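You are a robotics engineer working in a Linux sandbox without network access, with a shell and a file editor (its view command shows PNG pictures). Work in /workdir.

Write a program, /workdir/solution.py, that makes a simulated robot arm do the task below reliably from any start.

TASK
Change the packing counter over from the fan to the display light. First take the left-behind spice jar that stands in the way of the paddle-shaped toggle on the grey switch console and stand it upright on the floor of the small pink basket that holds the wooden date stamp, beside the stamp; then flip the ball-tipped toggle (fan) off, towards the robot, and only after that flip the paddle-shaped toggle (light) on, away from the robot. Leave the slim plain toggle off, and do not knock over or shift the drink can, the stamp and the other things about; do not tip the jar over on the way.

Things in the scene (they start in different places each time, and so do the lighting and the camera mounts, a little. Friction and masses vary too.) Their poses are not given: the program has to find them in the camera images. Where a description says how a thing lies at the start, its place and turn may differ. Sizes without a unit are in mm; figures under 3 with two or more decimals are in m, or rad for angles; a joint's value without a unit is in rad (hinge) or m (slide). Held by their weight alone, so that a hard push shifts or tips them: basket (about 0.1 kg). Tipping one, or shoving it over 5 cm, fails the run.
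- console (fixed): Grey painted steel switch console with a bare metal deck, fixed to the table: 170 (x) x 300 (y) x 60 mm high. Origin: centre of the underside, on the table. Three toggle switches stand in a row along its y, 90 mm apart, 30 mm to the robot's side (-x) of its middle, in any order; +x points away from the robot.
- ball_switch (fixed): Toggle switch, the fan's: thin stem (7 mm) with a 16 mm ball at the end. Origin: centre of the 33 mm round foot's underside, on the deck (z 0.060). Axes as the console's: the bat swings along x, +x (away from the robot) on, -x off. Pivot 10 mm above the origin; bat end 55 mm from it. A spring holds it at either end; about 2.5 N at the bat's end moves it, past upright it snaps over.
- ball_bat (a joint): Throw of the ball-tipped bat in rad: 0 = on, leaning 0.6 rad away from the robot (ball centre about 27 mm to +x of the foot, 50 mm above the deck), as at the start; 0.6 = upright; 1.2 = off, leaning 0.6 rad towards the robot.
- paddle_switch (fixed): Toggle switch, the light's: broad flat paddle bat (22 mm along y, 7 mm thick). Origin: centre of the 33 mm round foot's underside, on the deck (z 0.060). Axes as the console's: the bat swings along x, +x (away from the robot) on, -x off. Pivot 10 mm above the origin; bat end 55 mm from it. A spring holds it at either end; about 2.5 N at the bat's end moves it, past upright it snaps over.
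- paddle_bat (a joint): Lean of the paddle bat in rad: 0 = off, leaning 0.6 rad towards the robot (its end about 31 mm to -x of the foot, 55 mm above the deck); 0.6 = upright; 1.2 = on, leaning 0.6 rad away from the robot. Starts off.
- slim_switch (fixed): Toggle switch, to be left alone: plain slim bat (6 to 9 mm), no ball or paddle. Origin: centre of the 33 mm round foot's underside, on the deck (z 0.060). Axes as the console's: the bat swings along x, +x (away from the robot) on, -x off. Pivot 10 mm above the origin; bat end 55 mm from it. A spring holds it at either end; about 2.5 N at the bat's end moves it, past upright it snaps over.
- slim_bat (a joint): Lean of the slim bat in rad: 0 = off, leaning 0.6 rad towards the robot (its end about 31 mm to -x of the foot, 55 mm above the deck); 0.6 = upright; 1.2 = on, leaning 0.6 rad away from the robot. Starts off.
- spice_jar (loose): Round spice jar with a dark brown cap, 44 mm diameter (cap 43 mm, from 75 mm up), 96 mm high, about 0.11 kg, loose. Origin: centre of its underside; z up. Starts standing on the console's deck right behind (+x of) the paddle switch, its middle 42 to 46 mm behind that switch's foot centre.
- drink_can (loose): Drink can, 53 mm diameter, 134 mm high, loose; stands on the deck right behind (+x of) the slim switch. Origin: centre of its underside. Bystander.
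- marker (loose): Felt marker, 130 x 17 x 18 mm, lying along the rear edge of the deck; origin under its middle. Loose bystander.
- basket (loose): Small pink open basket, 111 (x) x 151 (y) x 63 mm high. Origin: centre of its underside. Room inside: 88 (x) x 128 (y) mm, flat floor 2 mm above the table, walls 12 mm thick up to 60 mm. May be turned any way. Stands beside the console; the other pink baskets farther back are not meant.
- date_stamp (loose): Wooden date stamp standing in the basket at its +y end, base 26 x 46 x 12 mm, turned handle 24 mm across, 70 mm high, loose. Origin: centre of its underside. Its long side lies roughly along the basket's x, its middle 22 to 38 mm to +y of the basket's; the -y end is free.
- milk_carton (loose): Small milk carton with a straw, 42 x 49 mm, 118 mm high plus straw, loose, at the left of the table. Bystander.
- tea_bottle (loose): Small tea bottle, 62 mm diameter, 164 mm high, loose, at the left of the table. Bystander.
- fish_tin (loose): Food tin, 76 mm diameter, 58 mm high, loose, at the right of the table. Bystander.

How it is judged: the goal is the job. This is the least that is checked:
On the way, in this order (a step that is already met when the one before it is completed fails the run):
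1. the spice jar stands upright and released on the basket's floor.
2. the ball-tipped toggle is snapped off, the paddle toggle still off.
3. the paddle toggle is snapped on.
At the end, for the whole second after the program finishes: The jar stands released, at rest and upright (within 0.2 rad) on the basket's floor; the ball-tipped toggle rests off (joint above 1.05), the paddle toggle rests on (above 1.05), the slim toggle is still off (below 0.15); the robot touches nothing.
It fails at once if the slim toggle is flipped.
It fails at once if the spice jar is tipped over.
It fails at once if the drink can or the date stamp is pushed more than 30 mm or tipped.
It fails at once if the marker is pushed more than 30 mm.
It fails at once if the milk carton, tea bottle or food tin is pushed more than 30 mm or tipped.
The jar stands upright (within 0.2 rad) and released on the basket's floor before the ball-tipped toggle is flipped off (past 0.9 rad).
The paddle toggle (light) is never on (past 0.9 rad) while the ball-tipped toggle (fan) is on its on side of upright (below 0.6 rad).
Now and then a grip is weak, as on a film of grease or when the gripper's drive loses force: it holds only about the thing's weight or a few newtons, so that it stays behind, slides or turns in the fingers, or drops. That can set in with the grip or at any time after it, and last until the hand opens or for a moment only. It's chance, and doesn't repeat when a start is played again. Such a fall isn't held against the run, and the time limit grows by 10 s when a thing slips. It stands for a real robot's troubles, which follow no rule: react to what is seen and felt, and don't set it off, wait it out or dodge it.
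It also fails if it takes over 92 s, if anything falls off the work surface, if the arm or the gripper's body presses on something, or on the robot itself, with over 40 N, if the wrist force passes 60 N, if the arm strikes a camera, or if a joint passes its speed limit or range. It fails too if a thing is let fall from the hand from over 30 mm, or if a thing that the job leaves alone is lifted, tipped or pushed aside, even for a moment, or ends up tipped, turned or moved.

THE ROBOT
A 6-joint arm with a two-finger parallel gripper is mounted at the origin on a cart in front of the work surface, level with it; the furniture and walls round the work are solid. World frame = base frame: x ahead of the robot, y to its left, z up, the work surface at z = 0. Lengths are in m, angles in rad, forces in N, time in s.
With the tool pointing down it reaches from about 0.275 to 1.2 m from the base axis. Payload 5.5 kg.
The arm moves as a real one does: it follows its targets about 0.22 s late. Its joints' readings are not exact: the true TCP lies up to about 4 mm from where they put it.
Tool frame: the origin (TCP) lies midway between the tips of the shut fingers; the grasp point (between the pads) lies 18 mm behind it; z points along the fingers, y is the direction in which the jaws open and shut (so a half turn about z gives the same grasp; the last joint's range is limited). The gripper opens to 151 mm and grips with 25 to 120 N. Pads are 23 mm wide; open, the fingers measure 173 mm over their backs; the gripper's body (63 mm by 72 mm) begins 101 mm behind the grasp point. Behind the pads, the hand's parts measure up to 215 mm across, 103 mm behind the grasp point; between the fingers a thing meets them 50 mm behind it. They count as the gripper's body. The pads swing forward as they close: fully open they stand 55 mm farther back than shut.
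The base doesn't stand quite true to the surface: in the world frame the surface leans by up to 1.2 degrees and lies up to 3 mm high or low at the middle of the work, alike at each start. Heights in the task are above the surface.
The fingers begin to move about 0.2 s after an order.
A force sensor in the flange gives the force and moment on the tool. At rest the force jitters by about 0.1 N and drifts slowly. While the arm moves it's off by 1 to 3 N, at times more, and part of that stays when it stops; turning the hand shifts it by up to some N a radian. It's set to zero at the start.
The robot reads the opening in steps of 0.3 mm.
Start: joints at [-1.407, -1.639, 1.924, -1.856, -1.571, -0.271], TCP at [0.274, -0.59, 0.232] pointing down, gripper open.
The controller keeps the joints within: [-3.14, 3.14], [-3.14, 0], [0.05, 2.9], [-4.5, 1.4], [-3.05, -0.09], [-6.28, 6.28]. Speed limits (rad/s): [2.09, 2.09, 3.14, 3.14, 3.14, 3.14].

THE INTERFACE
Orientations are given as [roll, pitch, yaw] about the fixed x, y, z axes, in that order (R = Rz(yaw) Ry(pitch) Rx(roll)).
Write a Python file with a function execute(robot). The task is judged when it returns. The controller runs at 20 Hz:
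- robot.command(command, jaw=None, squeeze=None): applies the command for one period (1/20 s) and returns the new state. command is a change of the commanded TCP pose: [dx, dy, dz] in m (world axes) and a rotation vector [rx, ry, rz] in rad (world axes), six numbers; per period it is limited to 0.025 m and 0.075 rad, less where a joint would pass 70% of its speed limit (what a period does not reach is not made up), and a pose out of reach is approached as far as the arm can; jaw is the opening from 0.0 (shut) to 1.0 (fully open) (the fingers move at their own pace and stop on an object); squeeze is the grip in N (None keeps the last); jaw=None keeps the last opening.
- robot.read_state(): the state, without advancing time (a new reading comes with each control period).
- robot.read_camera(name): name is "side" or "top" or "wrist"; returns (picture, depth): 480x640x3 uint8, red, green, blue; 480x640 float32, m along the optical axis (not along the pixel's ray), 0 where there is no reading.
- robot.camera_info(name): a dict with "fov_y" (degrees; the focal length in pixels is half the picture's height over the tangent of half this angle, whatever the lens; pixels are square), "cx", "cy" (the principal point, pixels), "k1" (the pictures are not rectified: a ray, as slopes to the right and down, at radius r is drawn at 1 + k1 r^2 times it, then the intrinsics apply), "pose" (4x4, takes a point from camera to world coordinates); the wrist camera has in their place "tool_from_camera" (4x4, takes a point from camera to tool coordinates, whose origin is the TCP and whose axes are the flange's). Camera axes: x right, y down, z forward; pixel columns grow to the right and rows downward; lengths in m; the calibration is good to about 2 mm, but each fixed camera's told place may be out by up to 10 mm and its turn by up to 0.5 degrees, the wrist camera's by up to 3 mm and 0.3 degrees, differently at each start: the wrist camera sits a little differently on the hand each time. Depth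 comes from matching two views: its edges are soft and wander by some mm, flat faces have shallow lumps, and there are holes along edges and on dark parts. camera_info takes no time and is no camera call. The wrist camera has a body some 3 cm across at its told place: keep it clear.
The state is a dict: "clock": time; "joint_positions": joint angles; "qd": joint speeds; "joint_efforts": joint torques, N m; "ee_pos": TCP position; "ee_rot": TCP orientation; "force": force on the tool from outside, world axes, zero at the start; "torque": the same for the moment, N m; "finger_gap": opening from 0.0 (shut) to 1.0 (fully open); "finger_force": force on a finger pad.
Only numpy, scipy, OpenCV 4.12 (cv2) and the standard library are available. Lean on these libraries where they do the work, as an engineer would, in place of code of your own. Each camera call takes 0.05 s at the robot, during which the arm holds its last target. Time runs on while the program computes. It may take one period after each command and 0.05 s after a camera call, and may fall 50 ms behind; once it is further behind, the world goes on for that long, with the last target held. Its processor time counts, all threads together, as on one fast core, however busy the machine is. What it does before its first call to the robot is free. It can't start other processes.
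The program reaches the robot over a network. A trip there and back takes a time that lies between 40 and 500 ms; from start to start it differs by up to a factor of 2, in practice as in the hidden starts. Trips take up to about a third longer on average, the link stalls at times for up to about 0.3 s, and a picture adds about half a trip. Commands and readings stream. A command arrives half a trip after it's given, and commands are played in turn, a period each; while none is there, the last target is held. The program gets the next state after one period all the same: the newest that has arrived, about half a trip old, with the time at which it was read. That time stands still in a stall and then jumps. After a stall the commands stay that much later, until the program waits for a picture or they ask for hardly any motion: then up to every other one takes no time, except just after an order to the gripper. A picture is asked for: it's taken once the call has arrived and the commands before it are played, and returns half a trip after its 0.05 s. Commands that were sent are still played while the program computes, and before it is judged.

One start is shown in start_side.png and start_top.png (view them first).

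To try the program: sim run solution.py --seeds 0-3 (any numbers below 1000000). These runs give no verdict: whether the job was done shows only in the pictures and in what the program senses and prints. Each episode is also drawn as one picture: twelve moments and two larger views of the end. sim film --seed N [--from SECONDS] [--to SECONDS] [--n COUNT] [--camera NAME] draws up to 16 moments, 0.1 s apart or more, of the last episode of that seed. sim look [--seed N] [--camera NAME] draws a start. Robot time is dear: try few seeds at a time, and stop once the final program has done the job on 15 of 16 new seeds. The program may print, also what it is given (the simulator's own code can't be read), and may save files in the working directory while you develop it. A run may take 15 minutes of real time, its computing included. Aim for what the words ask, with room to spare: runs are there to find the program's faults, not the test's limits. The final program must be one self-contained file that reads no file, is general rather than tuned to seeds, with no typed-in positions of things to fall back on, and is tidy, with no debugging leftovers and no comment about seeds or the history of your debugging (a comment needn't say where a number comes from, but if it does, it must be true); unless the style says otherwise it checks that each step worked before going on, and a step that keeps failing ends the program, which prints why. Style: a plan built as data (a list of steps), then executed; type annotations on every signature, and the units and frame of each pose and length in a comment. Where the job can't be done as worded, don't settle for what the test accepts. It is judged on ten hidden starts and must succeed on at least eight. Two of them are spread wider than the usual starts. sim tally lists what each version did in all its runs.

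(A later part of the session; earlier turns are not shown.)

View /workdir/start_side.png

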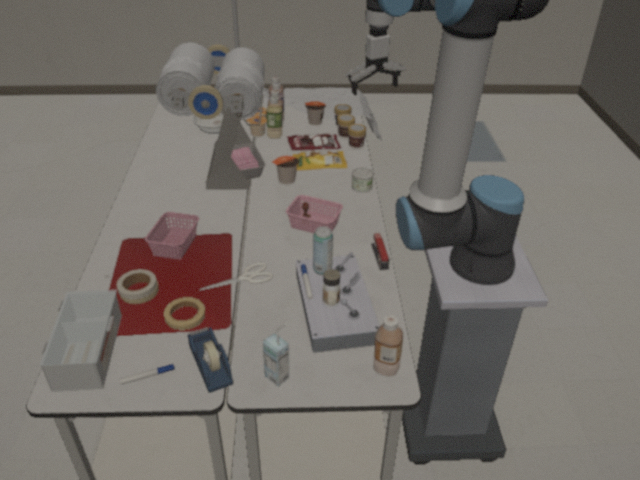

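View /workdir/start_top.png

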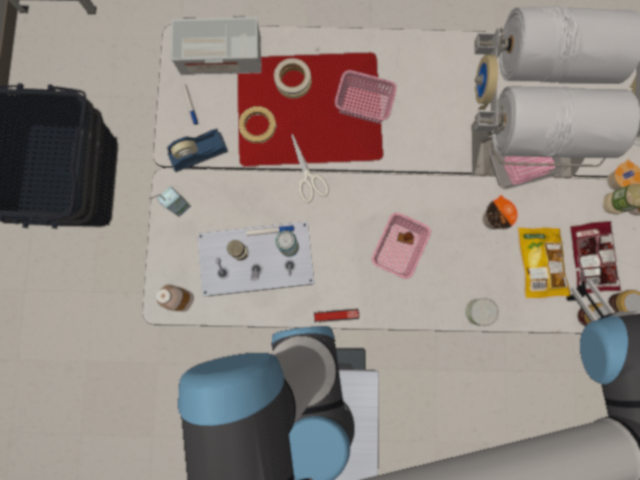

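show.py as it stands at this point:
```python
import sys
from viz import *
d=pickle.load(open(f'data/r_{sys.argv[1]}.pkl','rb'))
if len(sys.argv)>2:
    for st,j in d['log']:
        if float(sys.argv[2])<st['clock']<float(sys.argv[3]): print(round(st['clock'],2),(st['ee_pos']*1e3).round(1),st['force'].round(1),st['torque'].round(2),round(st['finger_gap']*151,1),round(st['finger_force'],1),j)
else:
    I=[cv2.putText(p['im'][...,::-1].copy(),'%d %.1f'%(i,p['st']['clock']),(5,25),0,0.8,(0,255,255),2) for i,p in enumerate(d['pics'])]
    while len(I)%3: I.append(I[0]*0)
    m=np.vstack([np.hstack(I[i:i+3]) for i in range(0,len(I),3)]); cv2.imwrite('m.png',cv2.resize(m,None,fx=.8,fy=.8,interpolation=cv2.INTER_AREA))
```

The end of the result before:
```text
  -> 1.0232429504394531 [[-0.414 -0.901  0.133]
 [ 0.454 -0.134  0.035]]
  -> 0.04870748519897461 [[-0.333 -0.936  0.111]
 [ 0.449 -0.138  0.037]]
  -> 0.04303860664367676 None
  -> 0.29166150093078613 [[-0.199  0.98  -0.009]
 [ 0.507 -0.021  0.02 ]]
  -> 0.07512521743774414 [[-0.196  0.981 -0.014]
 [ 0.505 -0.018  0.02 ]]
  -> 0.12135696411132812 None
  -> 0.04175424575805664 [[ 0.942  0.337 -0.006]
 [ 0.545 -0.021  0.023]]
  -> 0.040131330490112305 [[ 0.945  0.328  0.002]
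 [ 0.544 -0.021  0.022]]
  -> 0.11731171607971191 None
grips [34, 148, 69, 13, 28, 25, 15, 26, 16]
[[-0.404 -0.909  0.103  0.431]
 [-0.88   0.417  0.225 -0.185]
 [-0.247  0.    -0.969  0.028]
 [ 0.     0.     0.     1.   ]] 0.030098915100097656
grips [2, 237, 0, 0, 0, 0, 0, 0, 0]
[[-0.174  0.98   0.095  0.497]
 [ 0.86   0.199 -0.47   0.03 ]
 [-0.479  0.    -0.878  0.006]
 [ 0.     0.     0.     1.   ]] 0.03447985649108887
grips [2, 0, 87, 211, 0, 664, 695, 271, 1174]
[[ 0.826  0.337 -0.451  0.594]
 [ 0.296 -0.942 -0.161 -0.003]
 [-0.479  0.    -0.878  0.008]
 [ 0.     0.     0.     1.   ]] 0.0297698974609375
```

```bash
cd /workdir; cat solution.py wrap.txt drop.txt > devdrop.py; sim run devdrop.py --seeds 4-6 | grep -v -e '^    bat' -e inhand -e '^    deck'
```

```text
seed 4: ran (56.48 s, 3.15 s of it while the program computed)
  peaks (forces smoothed over 0.04 s; joint_speed as a share of its limit): {'wrist_N': 45.93, 'joint_speed': 0.55}
  printed:
      0.0 s  done: survey the counter
    basket 0.7854207754135132 [ 0.007 -0.017] 0.06981317007977318 -0.03796207963100792 [ 0.         -0.01951896  0.002     ]
      3.6 s  done: measure the basket
      6.7 s  done: measure the console
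     10.2 s  done: locate the jar
     14.3 s  done: pick up the jar
    route 0.05 [0.48727808 0.34451889 0.07500293] [0.57 0.21] [ 0.44139451 -0.1816314   0.00358228]
    DROP 18.9167 [ 0.48185905 -0.07033894  0.1636209 ]
    Trying again to stand the jar in the basket: could not carry the jar: the jar has slipped out of the fingers
    search [ 0.44243673 -0.17712451  0.20067916] None None
    search [ 0.45909133 -0.18987875  0.00163457] None [[-4.11268560e-02  9.35625421e-01 -3.50590436e-01  4.57279557e-01]
     [-1.09008324e-01 -3.52994436e-01 -9.29253525e-01 -1.38065611e-01]
     [-9.93189693e-01 -5.55111512e-17  1.16508511e-01  3.67995414e-02]
     [ 0.00000000e+00  0.00000000e+00  0.00000000e+00  1.00000000e+00]]
    grips [144, 192, 34, 0, 0, 0, 0, 0, 0]
     24.7 s  done: search for the jar
     30.1 s  done: pick up the fallen jar
    stand 0.0 0.0 [[-0.359  0.     0.933 -0.056]
     [ 0.     1.     0.     0.   ]
     [-0.933  0.    -0.359  0.006]
     [ 0.     0.     0.     1.   ]]
    Trying again to stand the jar in the basket: could not stand the fallen jar on the deck: the hand bumped into something
    stand 0.0 0.0 [[-0.359  0.     0.933 -0.056]
     [ 0.     1.     0.     0.   ]
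     [-0.933  0.    -0.359  0.006]
     [ 0.     0.     0.     1.   ]]
    Trying again to stand the jar in the basket: could not stand the fallen jar on the deck: the hand bumped into something
    stand 0.0 0.0 [[-0.359  0.     0.933 -0.056]
     [ 0.     1.     0.     0.   ]
     [-0.933  0.    -0.359  0.006]
     [ 0.     0.     0.     1.   ]]
    Stopped: could not stand the jar in the basket: could not stand the fallen jar on the deck: the hand bumped into something
    log 04769
seed 5: stopped at 38.68 s: the arm or the gripper's body pressed on something with over 40 N (arm wrist2 on bag_roll_stand_c24) (38.68 s, 1.55 s of it while the program computed)
  peaks (forces smoothed over 0.04 s; joint_speed as a share of its limit): {'wrist_N': 7.9, 'joint_speed': 0.42}
  printed:
      0.0 s  done: survey the counter
    basket 0.7960355877876282 [ 0.005 -0.007] -0.06981317007977318 -0.028119457952734534 [ 0.         -0.02444027  0.002     ]
      4.9 s  done: measure the basket
      7.8 s  done: measure the console
     11.2 s  done: locate the jar
     15.5 s  done: pick up the jar
    route 0.05 [ 0.45488233 -0.35741179  0.07417894] [ 0.57 -0.33] [ 4.65988147e-01  1.94799696e-01 -9.09835646e-05]
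    DROP 19.4083 [ 0.54829106 -0.13413251  0.16819971]
    Trying again to stand the jar in the basket: could not carry the jar: the jar has slipped out of the fingers
    search [0.50139109 0.01740639 0.20131341] None [[ 0.00254566  0.96324256  0.26862109  0.49694332]
     [ 0.00912802 -0.26863316  0.96319931 -0.0050335 ]
     [ 0.9999551   0.         -0.00947635  0.02014034]
     [ 0.          0.          0.          1.        ]]
    grips [188, 242, 140, 129, 160, 81, 75, 119, 22]
     24.3 s  done: search for the jar
     30.6 s  done: pick up the fallen jar
    stand 0.20000000000000018 248.0 [[ 0.009  0.     1.    -0.05 ]
     [ 0.     1.     0.     0.   ]
     [-1.     0.     0.009 -0.016]
     [ 0.     0.     0.     1.   ]]
seed 6: ran (48.96 s, 2.4 s of it while the program computed)
  peaks (forces smoothed over 0.04 s; joint_speed as a share of its limit): {'wrist_N': 33.06, 'joint_speed': 0.37}
  printed:
      0.0 s  done: survey the counter
    basket 0.8019867539405823 [-0.005  0.005] -0.03490658503988659 0.031596713829647814 [ 0.         -0.02270164  0.002     ]
      3.7 s  done: measure the basket
      6.4 s  done: measure the console
      9.9 s  done: locate the jar
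     14.0 s  done: pick up the jar
    route 0.05 [0.5007768  0.05700234 0.07413708] [ 0.51501097 -0.06433359] [ 0.52924513 -0.18566952  0.00294309]
    DROP 16.725 [ 0.51665847 -0.06197162  0.17222704]
    Trying again to stand the jar in the basket: could not carry the jar: the jar has slipped out of the fingers
    search [ 0.52146059 -0.12075799  0.20154912] None [[ 0.0050219   0.32809504  0.94463137  0.54547679]
     [ 0.00174421 -0.94464472  0.3280904  -0.01604784]
     [ 0.99998587  0.         -0.00531618  0.02263981]
     [ 0.          0.          0.          1.        ]]
    grips [1, 0, 31, 185, 1, 640, 688, 243, 1185]
     22.6 s  done: search for the jar
    Trying again to stand the jar in the basket: could not pick up the fallen jar: the hand bumped into something
    search [0.59924468 0.00162148 0.01116672] None [[ 0.01416348  0.31206077  0.94995656  0.54645796]
     [ 0.00465219 -0.95006214  0.31202609 -0.01355547]
     [ 0.99988887  0.         -0.01490795  0.02210806]
     [ 0.          0.          0.          1.        ]]
    grips [0, 0, 14, 129, 0, 640, 698, 223, 1165]
     31.2 s  done: search for the jar
    Trying again to stand the jar in the basket: could not pick up the fallen jar: the hand bumped into something
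    search [0.59860336 0.00298727 0.00847531] None [[ 0.01265796  0.3043723   0.95246904  0.54667943]
     [ 0.00404464 -0.95255315  0.30434542 -0.01357318]
     [ 0.9999117   0.         -0.01328845  0.02204689]
     [ 0.          0.          0.          1.        ]]
    grips [0, 0, 16, 134, 0, 641, 715, 238, 1181]
     40.0 s  done: search for the jar
    Stopped: could not stand the jar in the basket: could not pick up the fallen jar: the hand bumped into something
    log 20614
seed 4 drawn, picture: /workdir/pics/film_27_4.png
seed 5 drawn, picture: /workdir/pics/film_27_5.png
seed 6 drawn, picture: /workdir/pics/film_27_6.png
3 run
```

```bash
cd /workdir; python3 show.py 04769 28 41 | awk 'NR%4==0'| cut -c1-90; echo; python3 show.py 20614 25.5 29 | awk 'NR%2==0'| cut -c1-90; sim film --seed 4 --from 29 --to 40 --n 12 --camera side;sim film --seed 6 --from 25.5 --to 28 --n 6 --camera wrist
```

View /workdir/pics/film_27_4.png

View /workdir/pics/film_27_5.png

```text
28.2 [ 429.1 -212.5   92.6] [-0.5  2.   0. ] [-0.71  0.24  0.  ] 60.0 0.0 None
28.39 [ 429.7 -210.7   84.9] [-0.3  1.7  1.7] [-0.67  0.26  0.03] 60.0 0.0 None
28.6 [ 431.  -206.8   69. ] [-0.3  2.8  0.7] [-0.69  0.26  0.02] 60.0 0.0 None
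28.79 [ 432.3 -202.7   52.1] [ 0.5  2.4 -0.4] [-0.67  0.25  0.01] 60.0 0.0 None
28.99 [ 433.6 -198.5   35.1] [-0.2  3.5 -0.5] [-0.68  0.24  0.02] 60.0 0.0 None
29.2 [ 434.3 -195.8   24.5] [-0.6  2.7 -0.3] [-0.71  0.25 -0.  ] 60.0 0.0 None
29.39 [ 434.6 -195.1   21.8] [-0.1  2.6  0.2] [-0.69  0.27  0.02] 60.0 0.0 None
29.59 [ 434.7 -195.    21.2] [-0.7  2.  -0.2] [-0.68  0.28  0.01] 60.0 0.0 None
29.8 [ 434.7 -195.    21.1] [-0.6  2.4 -0.6] [-0.7   0.26  0.03] 60.0 0.0 None
30.0 [ 434.8 -195.1   21.2] [-1.1  2.3  2.7] [-0.28  0.43  0.12] 41.9 41.4 None
30.19 [ 434.8 -195.1   21.2] [-1.3  2.2  3.2] [-0.31  0.44  0.09] 41.9 41.4 None
30.39 [ 434.8 -195.1   21.2] [-1.2  2.2  2. ] [-0.39  0.36  0.07] 41.9 41.3 None
30.59 [ 434.5 -194.7   25. ] [ 0.1  2.6 -2.2] [-0.89  0.33  0.  ] 41.9 41.1 None
30.79 [ 434.6 -195.    53.7] [-0.3  1.6 -1.5] [-0.91  0.33  0.01] 41.9 41.1 None
30.99 [ 435.5 -196.2  110.2] [-1.   3.3 -4.3] [-0.87  0.3   0.01] 41.9 41.1 None
31.19 [ 435.8 -196.7  176. ] [ 0.9  1.6 -0.7] [-0.84  0.29  0.01] 41.9 41.1 None
31.4 [ 435.7 -196.6  242.2] [-0.6  2.  -1.2] [-0.78  0.28  0.01] 41.9 41.1 None
31.59 [ 435.3 -195.9  279. ] [-0.3  1.9 -1.8] [-0.78  0.28  0.  ] 41.9 41.1 None
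31.78 [ 435.  -193.8  290. ] [-0.6  1.7 -2. ] [-0.98  0.33  0.02] 41.9 41.1 None
32.0 [ 437.9 -171.   292.4] [ 0.5 -0.5 -0.8] [-1.11  0.36 -0.  ] 41.9 41.1 None
32.19 [ 444.8 -121.3  293.1] [ 0.2  2.9 -2.5] [-0.78  0.34  0.  ] 41.9 41.1 None
32.4 [453.4 -54.5 293.4] [ 1.2  3.1 -1.3] [-0.56  0.33  0.01] 41.9 41.1 None
32.58 [460.9   6.5 293.5] [-0.5  3.2 -0.9] [-0.46  0.29  0.02] 41.9 41.1 None
32.8 [469.6  78.9 294. ] [0.8 5.4 0.2] [-0.28  0.28  0.03] 41.9 41.1 None
33.0 [477.7 145.9 294.6] [ 0.7  3.5 -1.4] [-0.17  0.19  0.03] 41.9 41.1 None
33.18 [485.1 207.5 295.3] [ 1.9  6.4 -0.9] [-0.07  0.15  0.02] 41.9 41.1 None
33.39 [493.5 277.2 295.9] [ 2.   3.7 -2.8] [0.11 0.01 0.03] 41.9 41.1 None
33.6 [499.5 333.3 295.8] [ 1.4  7.6 -1.9] [ 0.46 -0.13  0.02] 41.9 41.1 None
33.79 [501.3 355.1 295.5] [ 3.7  6.5 -0.9] [ 0.29 -0.12  0.03] 41.9 41.1 None
33.99 [501.7 360.3 295.4] [ 3.3  5.4 -1.3] [ 0.17 -0.11  0.04] 41.9 41.1 None
34.18 [501.7 361.2 295.4] [ 3.1  5.  -1.4] [ 0.13 -0.1   0.03] 41.9 41.1 None
34.4 [501.7 361.4 295.4] [ 3.1  5.2 -1.4] [ 0.13 -0.11  0.04] 41.9 41.1 None
34.59 [501.4 361.5 295.1] [ 2.6  4.5 -0.6] [ 0.12 -0.04  0.01] 41.9 41.1 None
34.8 [500.  361.7 291.8] [ 1.7  6.5 -0.6] [ 0.13 -0.37  0.02] 41.9 41.1 None
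35.0 [497.6 361.7 285.2] [4.3 5.5 0.2] [ 0.1  -1.2  -0.05] 41.9 41.1 None
35.19 [494.6 361.9 278.5] [ 4.   5.2 -0.1] [ 0.02 -1.94 -0.06] 41.9 41.2 None
35.39 [491.3 362.1 271.8] [ 3.5  5.6 -0.5] [-0.08 -2.63 -0.11] 41.9 41.2 None
35.59 [488.1 362.3 265.3] [ 6.4  5.7 -1.4] [-0.15 -3.26 -0.16] 41.9 41.2 None
35.79 [486.5 362.6 260.8] [ 6.7  5.7 -3.1] [-0.21 -3.69 -0.17] 41.9 41.2 None
36.0 [486.4 362.8 259.8] [ 6.   5.2 -1.8] [-0.2  -3.62 -0.19] 41.9 41.2 None
36.2 [486.4 362.9 259.9] [ 5.5  5.8 -1.8] [-0.21 -3.59 -0.19] 41.9 41.2 None
36.4 [486.4 363.  259.9] [ 5.7  5.5 -1.7] [-0.21 -3.58 -0.2 ] 41.9 41.2 None
36.6 [486.5 363.  259.1] [ 5.2  5.7 -0.8] [-0.2  -3.48 -0.19] 41.9 41.2 None
36.8 [486.4 363.1 248.5] [4.9 5.7 0.2] [-0.18 -3.39 -0.19] 41.9 41.2 None
37.0 [486.1 363.3 222.2] [ 5.3  4.8 -2.4] [-0.2  -3.51 -0.18] 41.9 41.2 None
37.2 [485.7 363.5 189.4] [ 5.3  5.7 -2.4] [-0.22 -3.53 -0.18] 41.9 41.2 None
37.27 [485.5 363.6 178.1] [ 3.3  6.3 -1.2] [-0.2  -3.55 -0.19] 41.9 41.2 None
37.6 [484.5 363.8 133.8] [ 4.4  6.  -2.9] [-0.23 -3.7  -0.2 ] 41.9 41.2 None
37.79 [484.4 363.8 125.7] [ 5.4  5.1 -2.4] [-0.23 -3.64 -0.17] 41.9 41.2 None
38.0 [484.4 363.9 122.6] [ 4.7  5.1 -1.8] [-0.23 -3.57 -0.17] 41.9 41.2 None
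38.2 [484.4 363.9 122.1] [ 5.2  5.1 -1.2] [-0.24 -3.56 -0.16] 41.9 41.2 None
38.4 [484.4 363.9 121.3] [ 5.2  5.  -1.5] [-0.24 -3.52 -0.17] 41.9 41.2 None
38.6 [483.9 363.8 118.7] [ 4.8  2.  25.8] [0.32 6.15 1.03] 41.2 38.7 None
38.8 [483.7 363.7 117.9] [ 3.3  1.4 31.7] [0.42 8.41 1.24] 40.9 38.9 None
39.0 [484.2 363.8 119.5] [ 4.4  5.2 -2.5] [-0.24 -3.66 -0.17] 40.9 40.5 None
39.2 [484.  363.8 134.3] [ 4.6  5.8 -3.8] [-0.25 -3.87 -0.18] 40.9 40.5 None
39.39 [484.5 363.9 175.6] [ 4.2  6.2 -1.5] [-0.21 -3.71 -0.2 ] 40.9 40.5 None
39.59 [485.  364.  233.2] [ 6.4  5.7 -3.3] [-0.24 -3.49 -0.19] 40.9 40.5 None
39.8 [484.8 364.  277.9] [ 4.   6.4 -2.6] [-0.19 -3.3  -0.18] 40.9 40.5 None
40.0 [484.3 363.9 292.2] [ 5.1  5.6 -2. ] [-0.22 -3.53 -0.19] 40.9 40.5 None
40.19 [484.7 363.6 294.4] [ 5.3  5.4 -3.8] [-0.24 -3.69 -0.19] 40.9 40.5 None
40.39 [486.3 363.2 294.5] [ 4.6  5.8 -0.9] [-0.15 -3.12 -0.16] 40.9 40.5 None
40.6 [488.5 362.9 294.5] [ 5.2  5.8 -2.7] [-0.13 -3.06 -0.12] 40.9 40.5 None
40.79 [491.2 362.4 294. ] [ 4.   5.1 -1.8] [-0.05 -2.46 -0.11] 40.9 40.6 None
40.98 [494.5 362.  293.6] [4.1 5.7 0.1] [ 0.02 -1.76 -0.07] 40.9 40.6 None

25.57 [631.9   8.1  84.1] [-4.8 -2.4  0.9] [ 0.37 -1.46 -0.18] 60.0 0.0 None
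25.68 [631.8   8.2  77.7] [-5.7 -1.9  1.7] [ 0.33 -1.4  -0.16] 60.0 0.0 None
25.77 [631.9   8.2  75.3] [-5.7 -2.   2.2] [ 0.3  -1.37 -0.18] 60.0 0.0 None
25.88 [631.9   8.2  74.2] [-5.8 -2.   1.9] [ 0.31 -1.37 -0.17] 60.0 0.0 None
25.98 [631.9   8.2  73.8] [-5.8 -2.2  2.4] [ 0.31 -1.36 -0.17] 60.0 0.0 0.3973509933774834
26.07 [631.9   8.2  73.6] [-6.  -2.2  2.1] [ 0.32 -1.35 -0.2 ] 60.0 0.0 None
26.18 [631.9   8.2  73.5] [-5.9 -2.1  1.8] [ 0.34 -1.35 -0.17] 60.0 0.0 None
26.27 [631.9   8.2  73.5] [-5.7 -2.2  2.1] [ 0.31 -1.36 -0.18] 60.0 0.0 None
26.38 [631.8   8.1  73.2] [-6.  -1.8  1.9] [ 0.3  -1.36 -0.17] 60.0 0.0 None
26.48 [631.2   7.9  72. ] [-6.5 -1.6  2.5] [ 0.33 -1.34 -0.21] 60.0 0.0 None
26.57 [629.5   7.4  68.8] [-4.9 -1.4  2.2] [ 0.33 -1.37 -0.17] 60.0 0.0 None
26.68 [626.7   6.6  63.6] [-5.8 -1.1  2.6] [ 0.32 -1.35 -0.16] 60.0 0.0 None
26.78 [622.7   5.4  56.2] [-5.7 -0.5  3.4] [ 0.32 -1.35 -0.21] 60.0 0.0 None
26.87 [619.3   4.5  50. ] [-5.5 -2.2  2.5] [ 0.34 -1.38 -0.17] 60.0 0.0 None
26.98 [614.7   3.1  41.4] [-5.2 -1.4  1.4] [ 0.35 -1.38 -0.15] 60.0 0.0 None
27.08 [610.    1.8  32.7] [-5.4 -1.8  2.7] [ 0.3  -1.35 -0.17] 60.0 0.0 None
27.18 [606.1   0.7  25.5] [-4.5 -2.   2.2] [ 0.31 -1.37 -0.14] 60.0 0.0 None
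27.27 [ 6.023e+02 -4.000e-01  1.860e+01] [-5.4 -1.5  1.9] [ 0.35 -1.38 -0.17] 60.0 0.0 Non
27.38 [601.1  -1.1  14.2] [ 8.2  3.8 15.6] [ 1.99 -3.28 -1.06] 60.0 7.6 None
27.48 [601.   -1.5  12. ] [13.7  7.1 21.8] [ 2.77 -3.93 -1.47] 60.0 10.5 None
27.57 [600.9  -1.7  11. ] [16.5  8.7 24.8] [ 3.09 -4.17 -1.64] 60.0 11.7 0.397350993377483
27.68 [601.   -1.7  10.8] [15.4  7.4 21. ] [ 2.92 -4.45 -1.53] 60.0 11.0 None
27.77 [601.2  -1.4  11.6] [ 8.9  2.  -7.2] [ 1.78 -8.27 -0.62] 60.0 7.8 None
27.88 [601.4  -1.2  12.5] [ 4.3 -0.7 -8.4] [ 1.1  -6.85 -0.27] 60.0 5.2 None
27.98 [601.5  -1.3  13.9] [-2.1 -4.9  0.5] [-0.26 -3.03  0.28] 63.7 1.6 None
28.07 [600.8  -1.1  17. ] [-5.8 -1.8  0.4] [ 0.38 -1.42 -0.19] 78.4 0.0 None
28.18 [600.7  -1.1  26.1] [-5.5 -1.1  0.3] [ 0.4  -1.48 -0.17] 94.3 0.0 None
28.27 [600.9  -1.1  43.8] [-6.5 -1.5  0.1] [ 0.41 -1.47 -0.21] 110.3 0.0 None
28.38 [601.5  -1.1  69.6] [-4.5 -2.6  1.5] [ 0.36 -1.43 -0.17] 126.2 0.0 None
28.47 [602.   -1.2  97.5] [-5.4 -1.3  1.6] [ 0.39 -1.41 -0.17] 139.3 0.0 None
28.57 [602.4  -1.3 133. ] [-6.  -2.4  1.4] [ 0.34 -1.34 -0.18] 150.3 0.0 None
28.68 [602.6  -1.3 165.9] [-6.1 -2.4  0.4] [ 0.34 -1.31 -0.16] 150.9 0.0 None
28.77 [602.7  -1.3 195.1] [-5.4 -0.6  0.9] [ 0.31 -1.24 -0.17] 150.9 0.0 None
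28.88 [602.4  -1.3 216.5] [-5.2 -1.9  1.7] [ 0.32 -1.2  -0.2 ] 150.9 0.0 None
28.98 [602.   -1.2 229.2] [-5.9 -1.4  1.7] [ 0.33 -1.25 -0.17] 150.9 0.0 None
picture: /workdir/pics/part_0_4.png
picture: /workdir/pics/part_1_6.png
```

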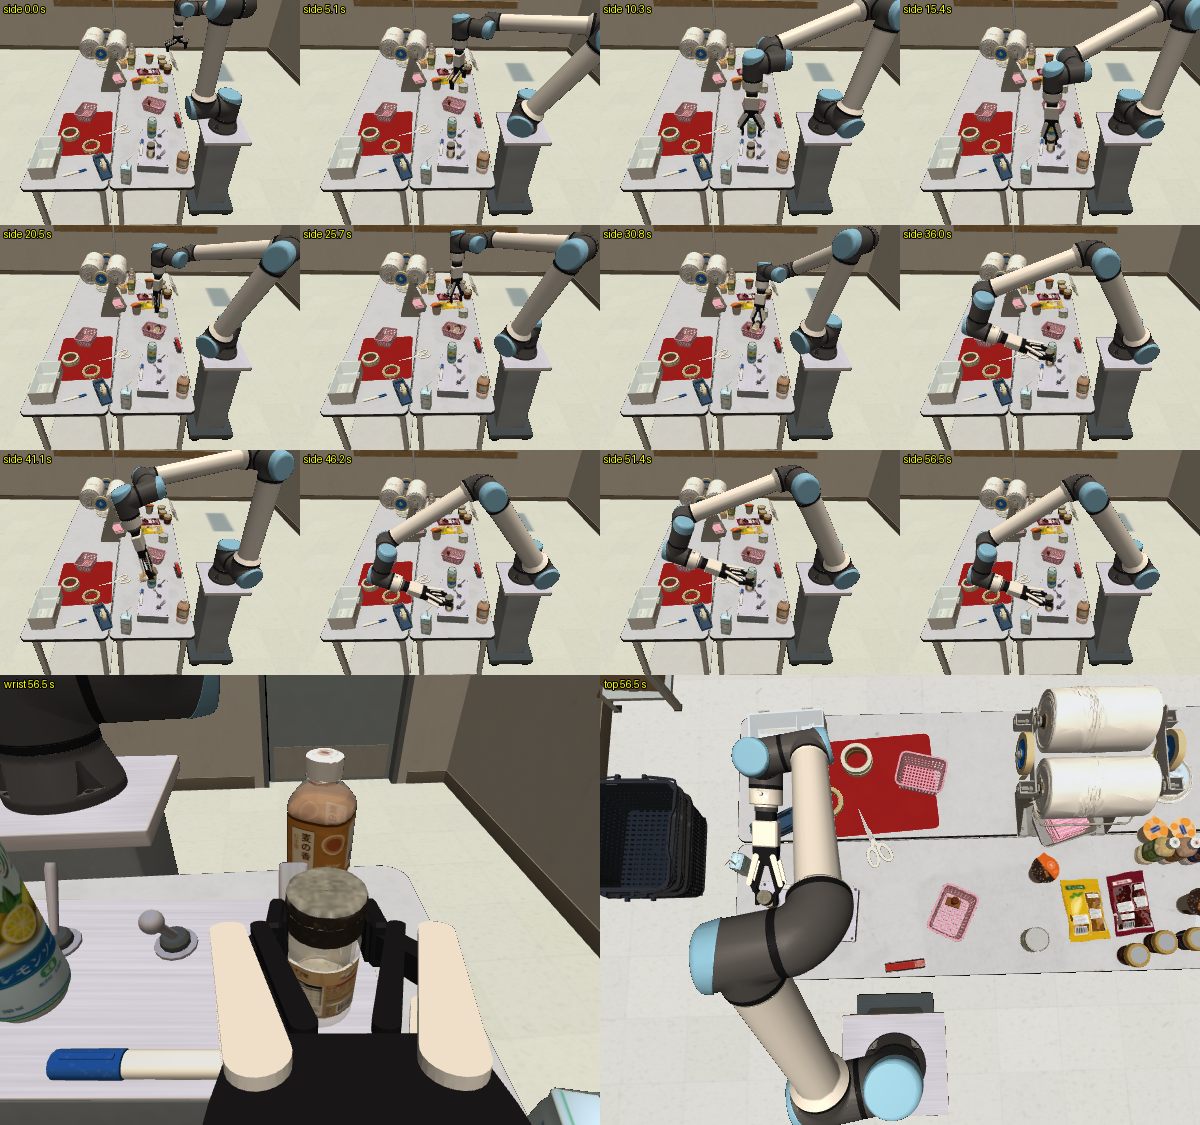

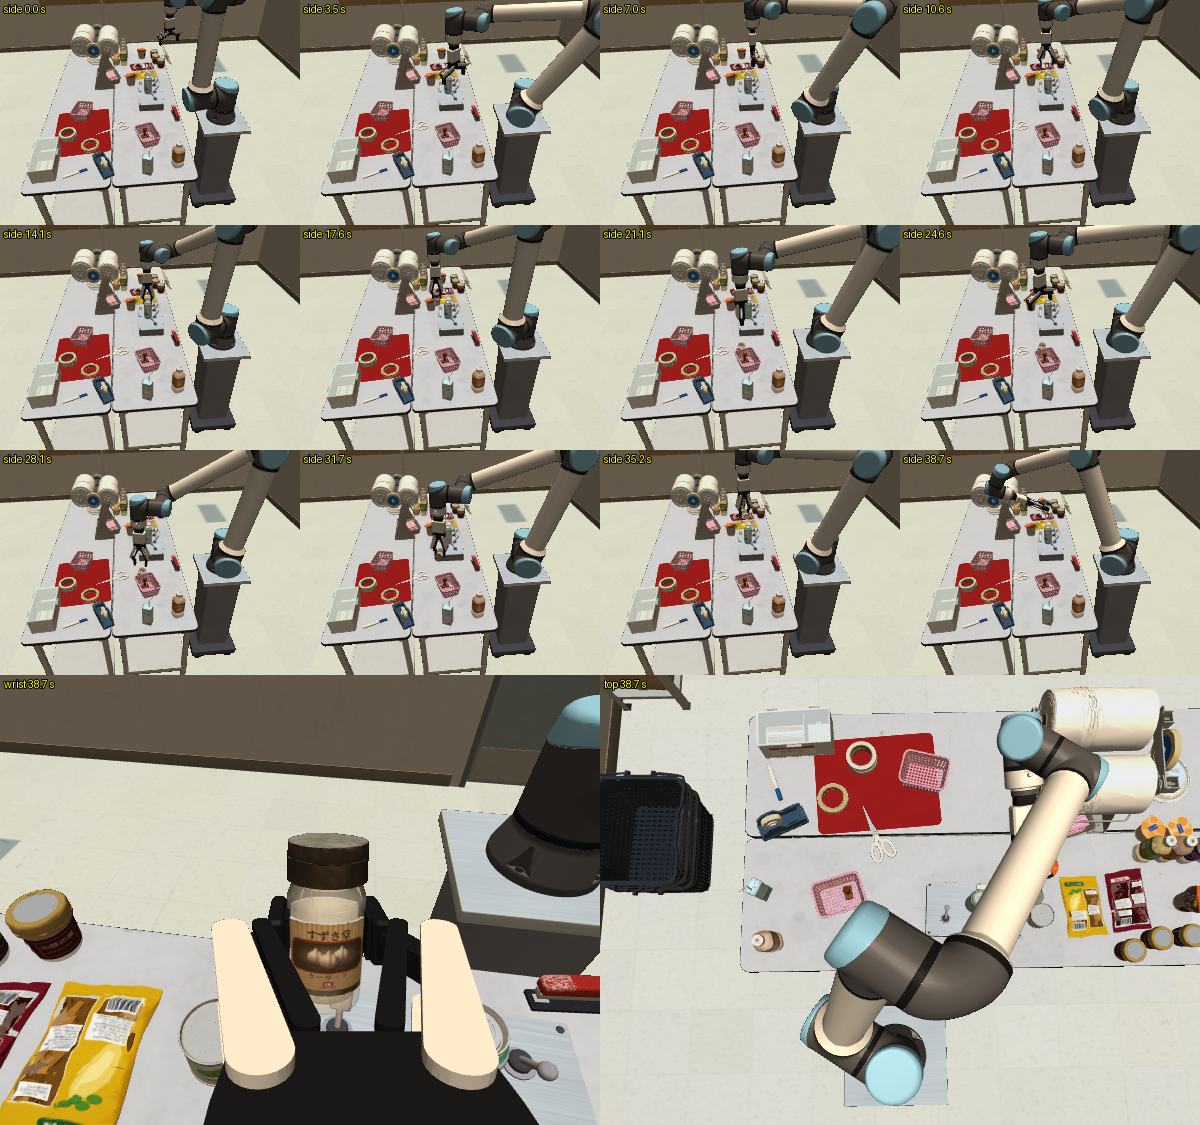

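View /workdir/pics/part_1_6.png

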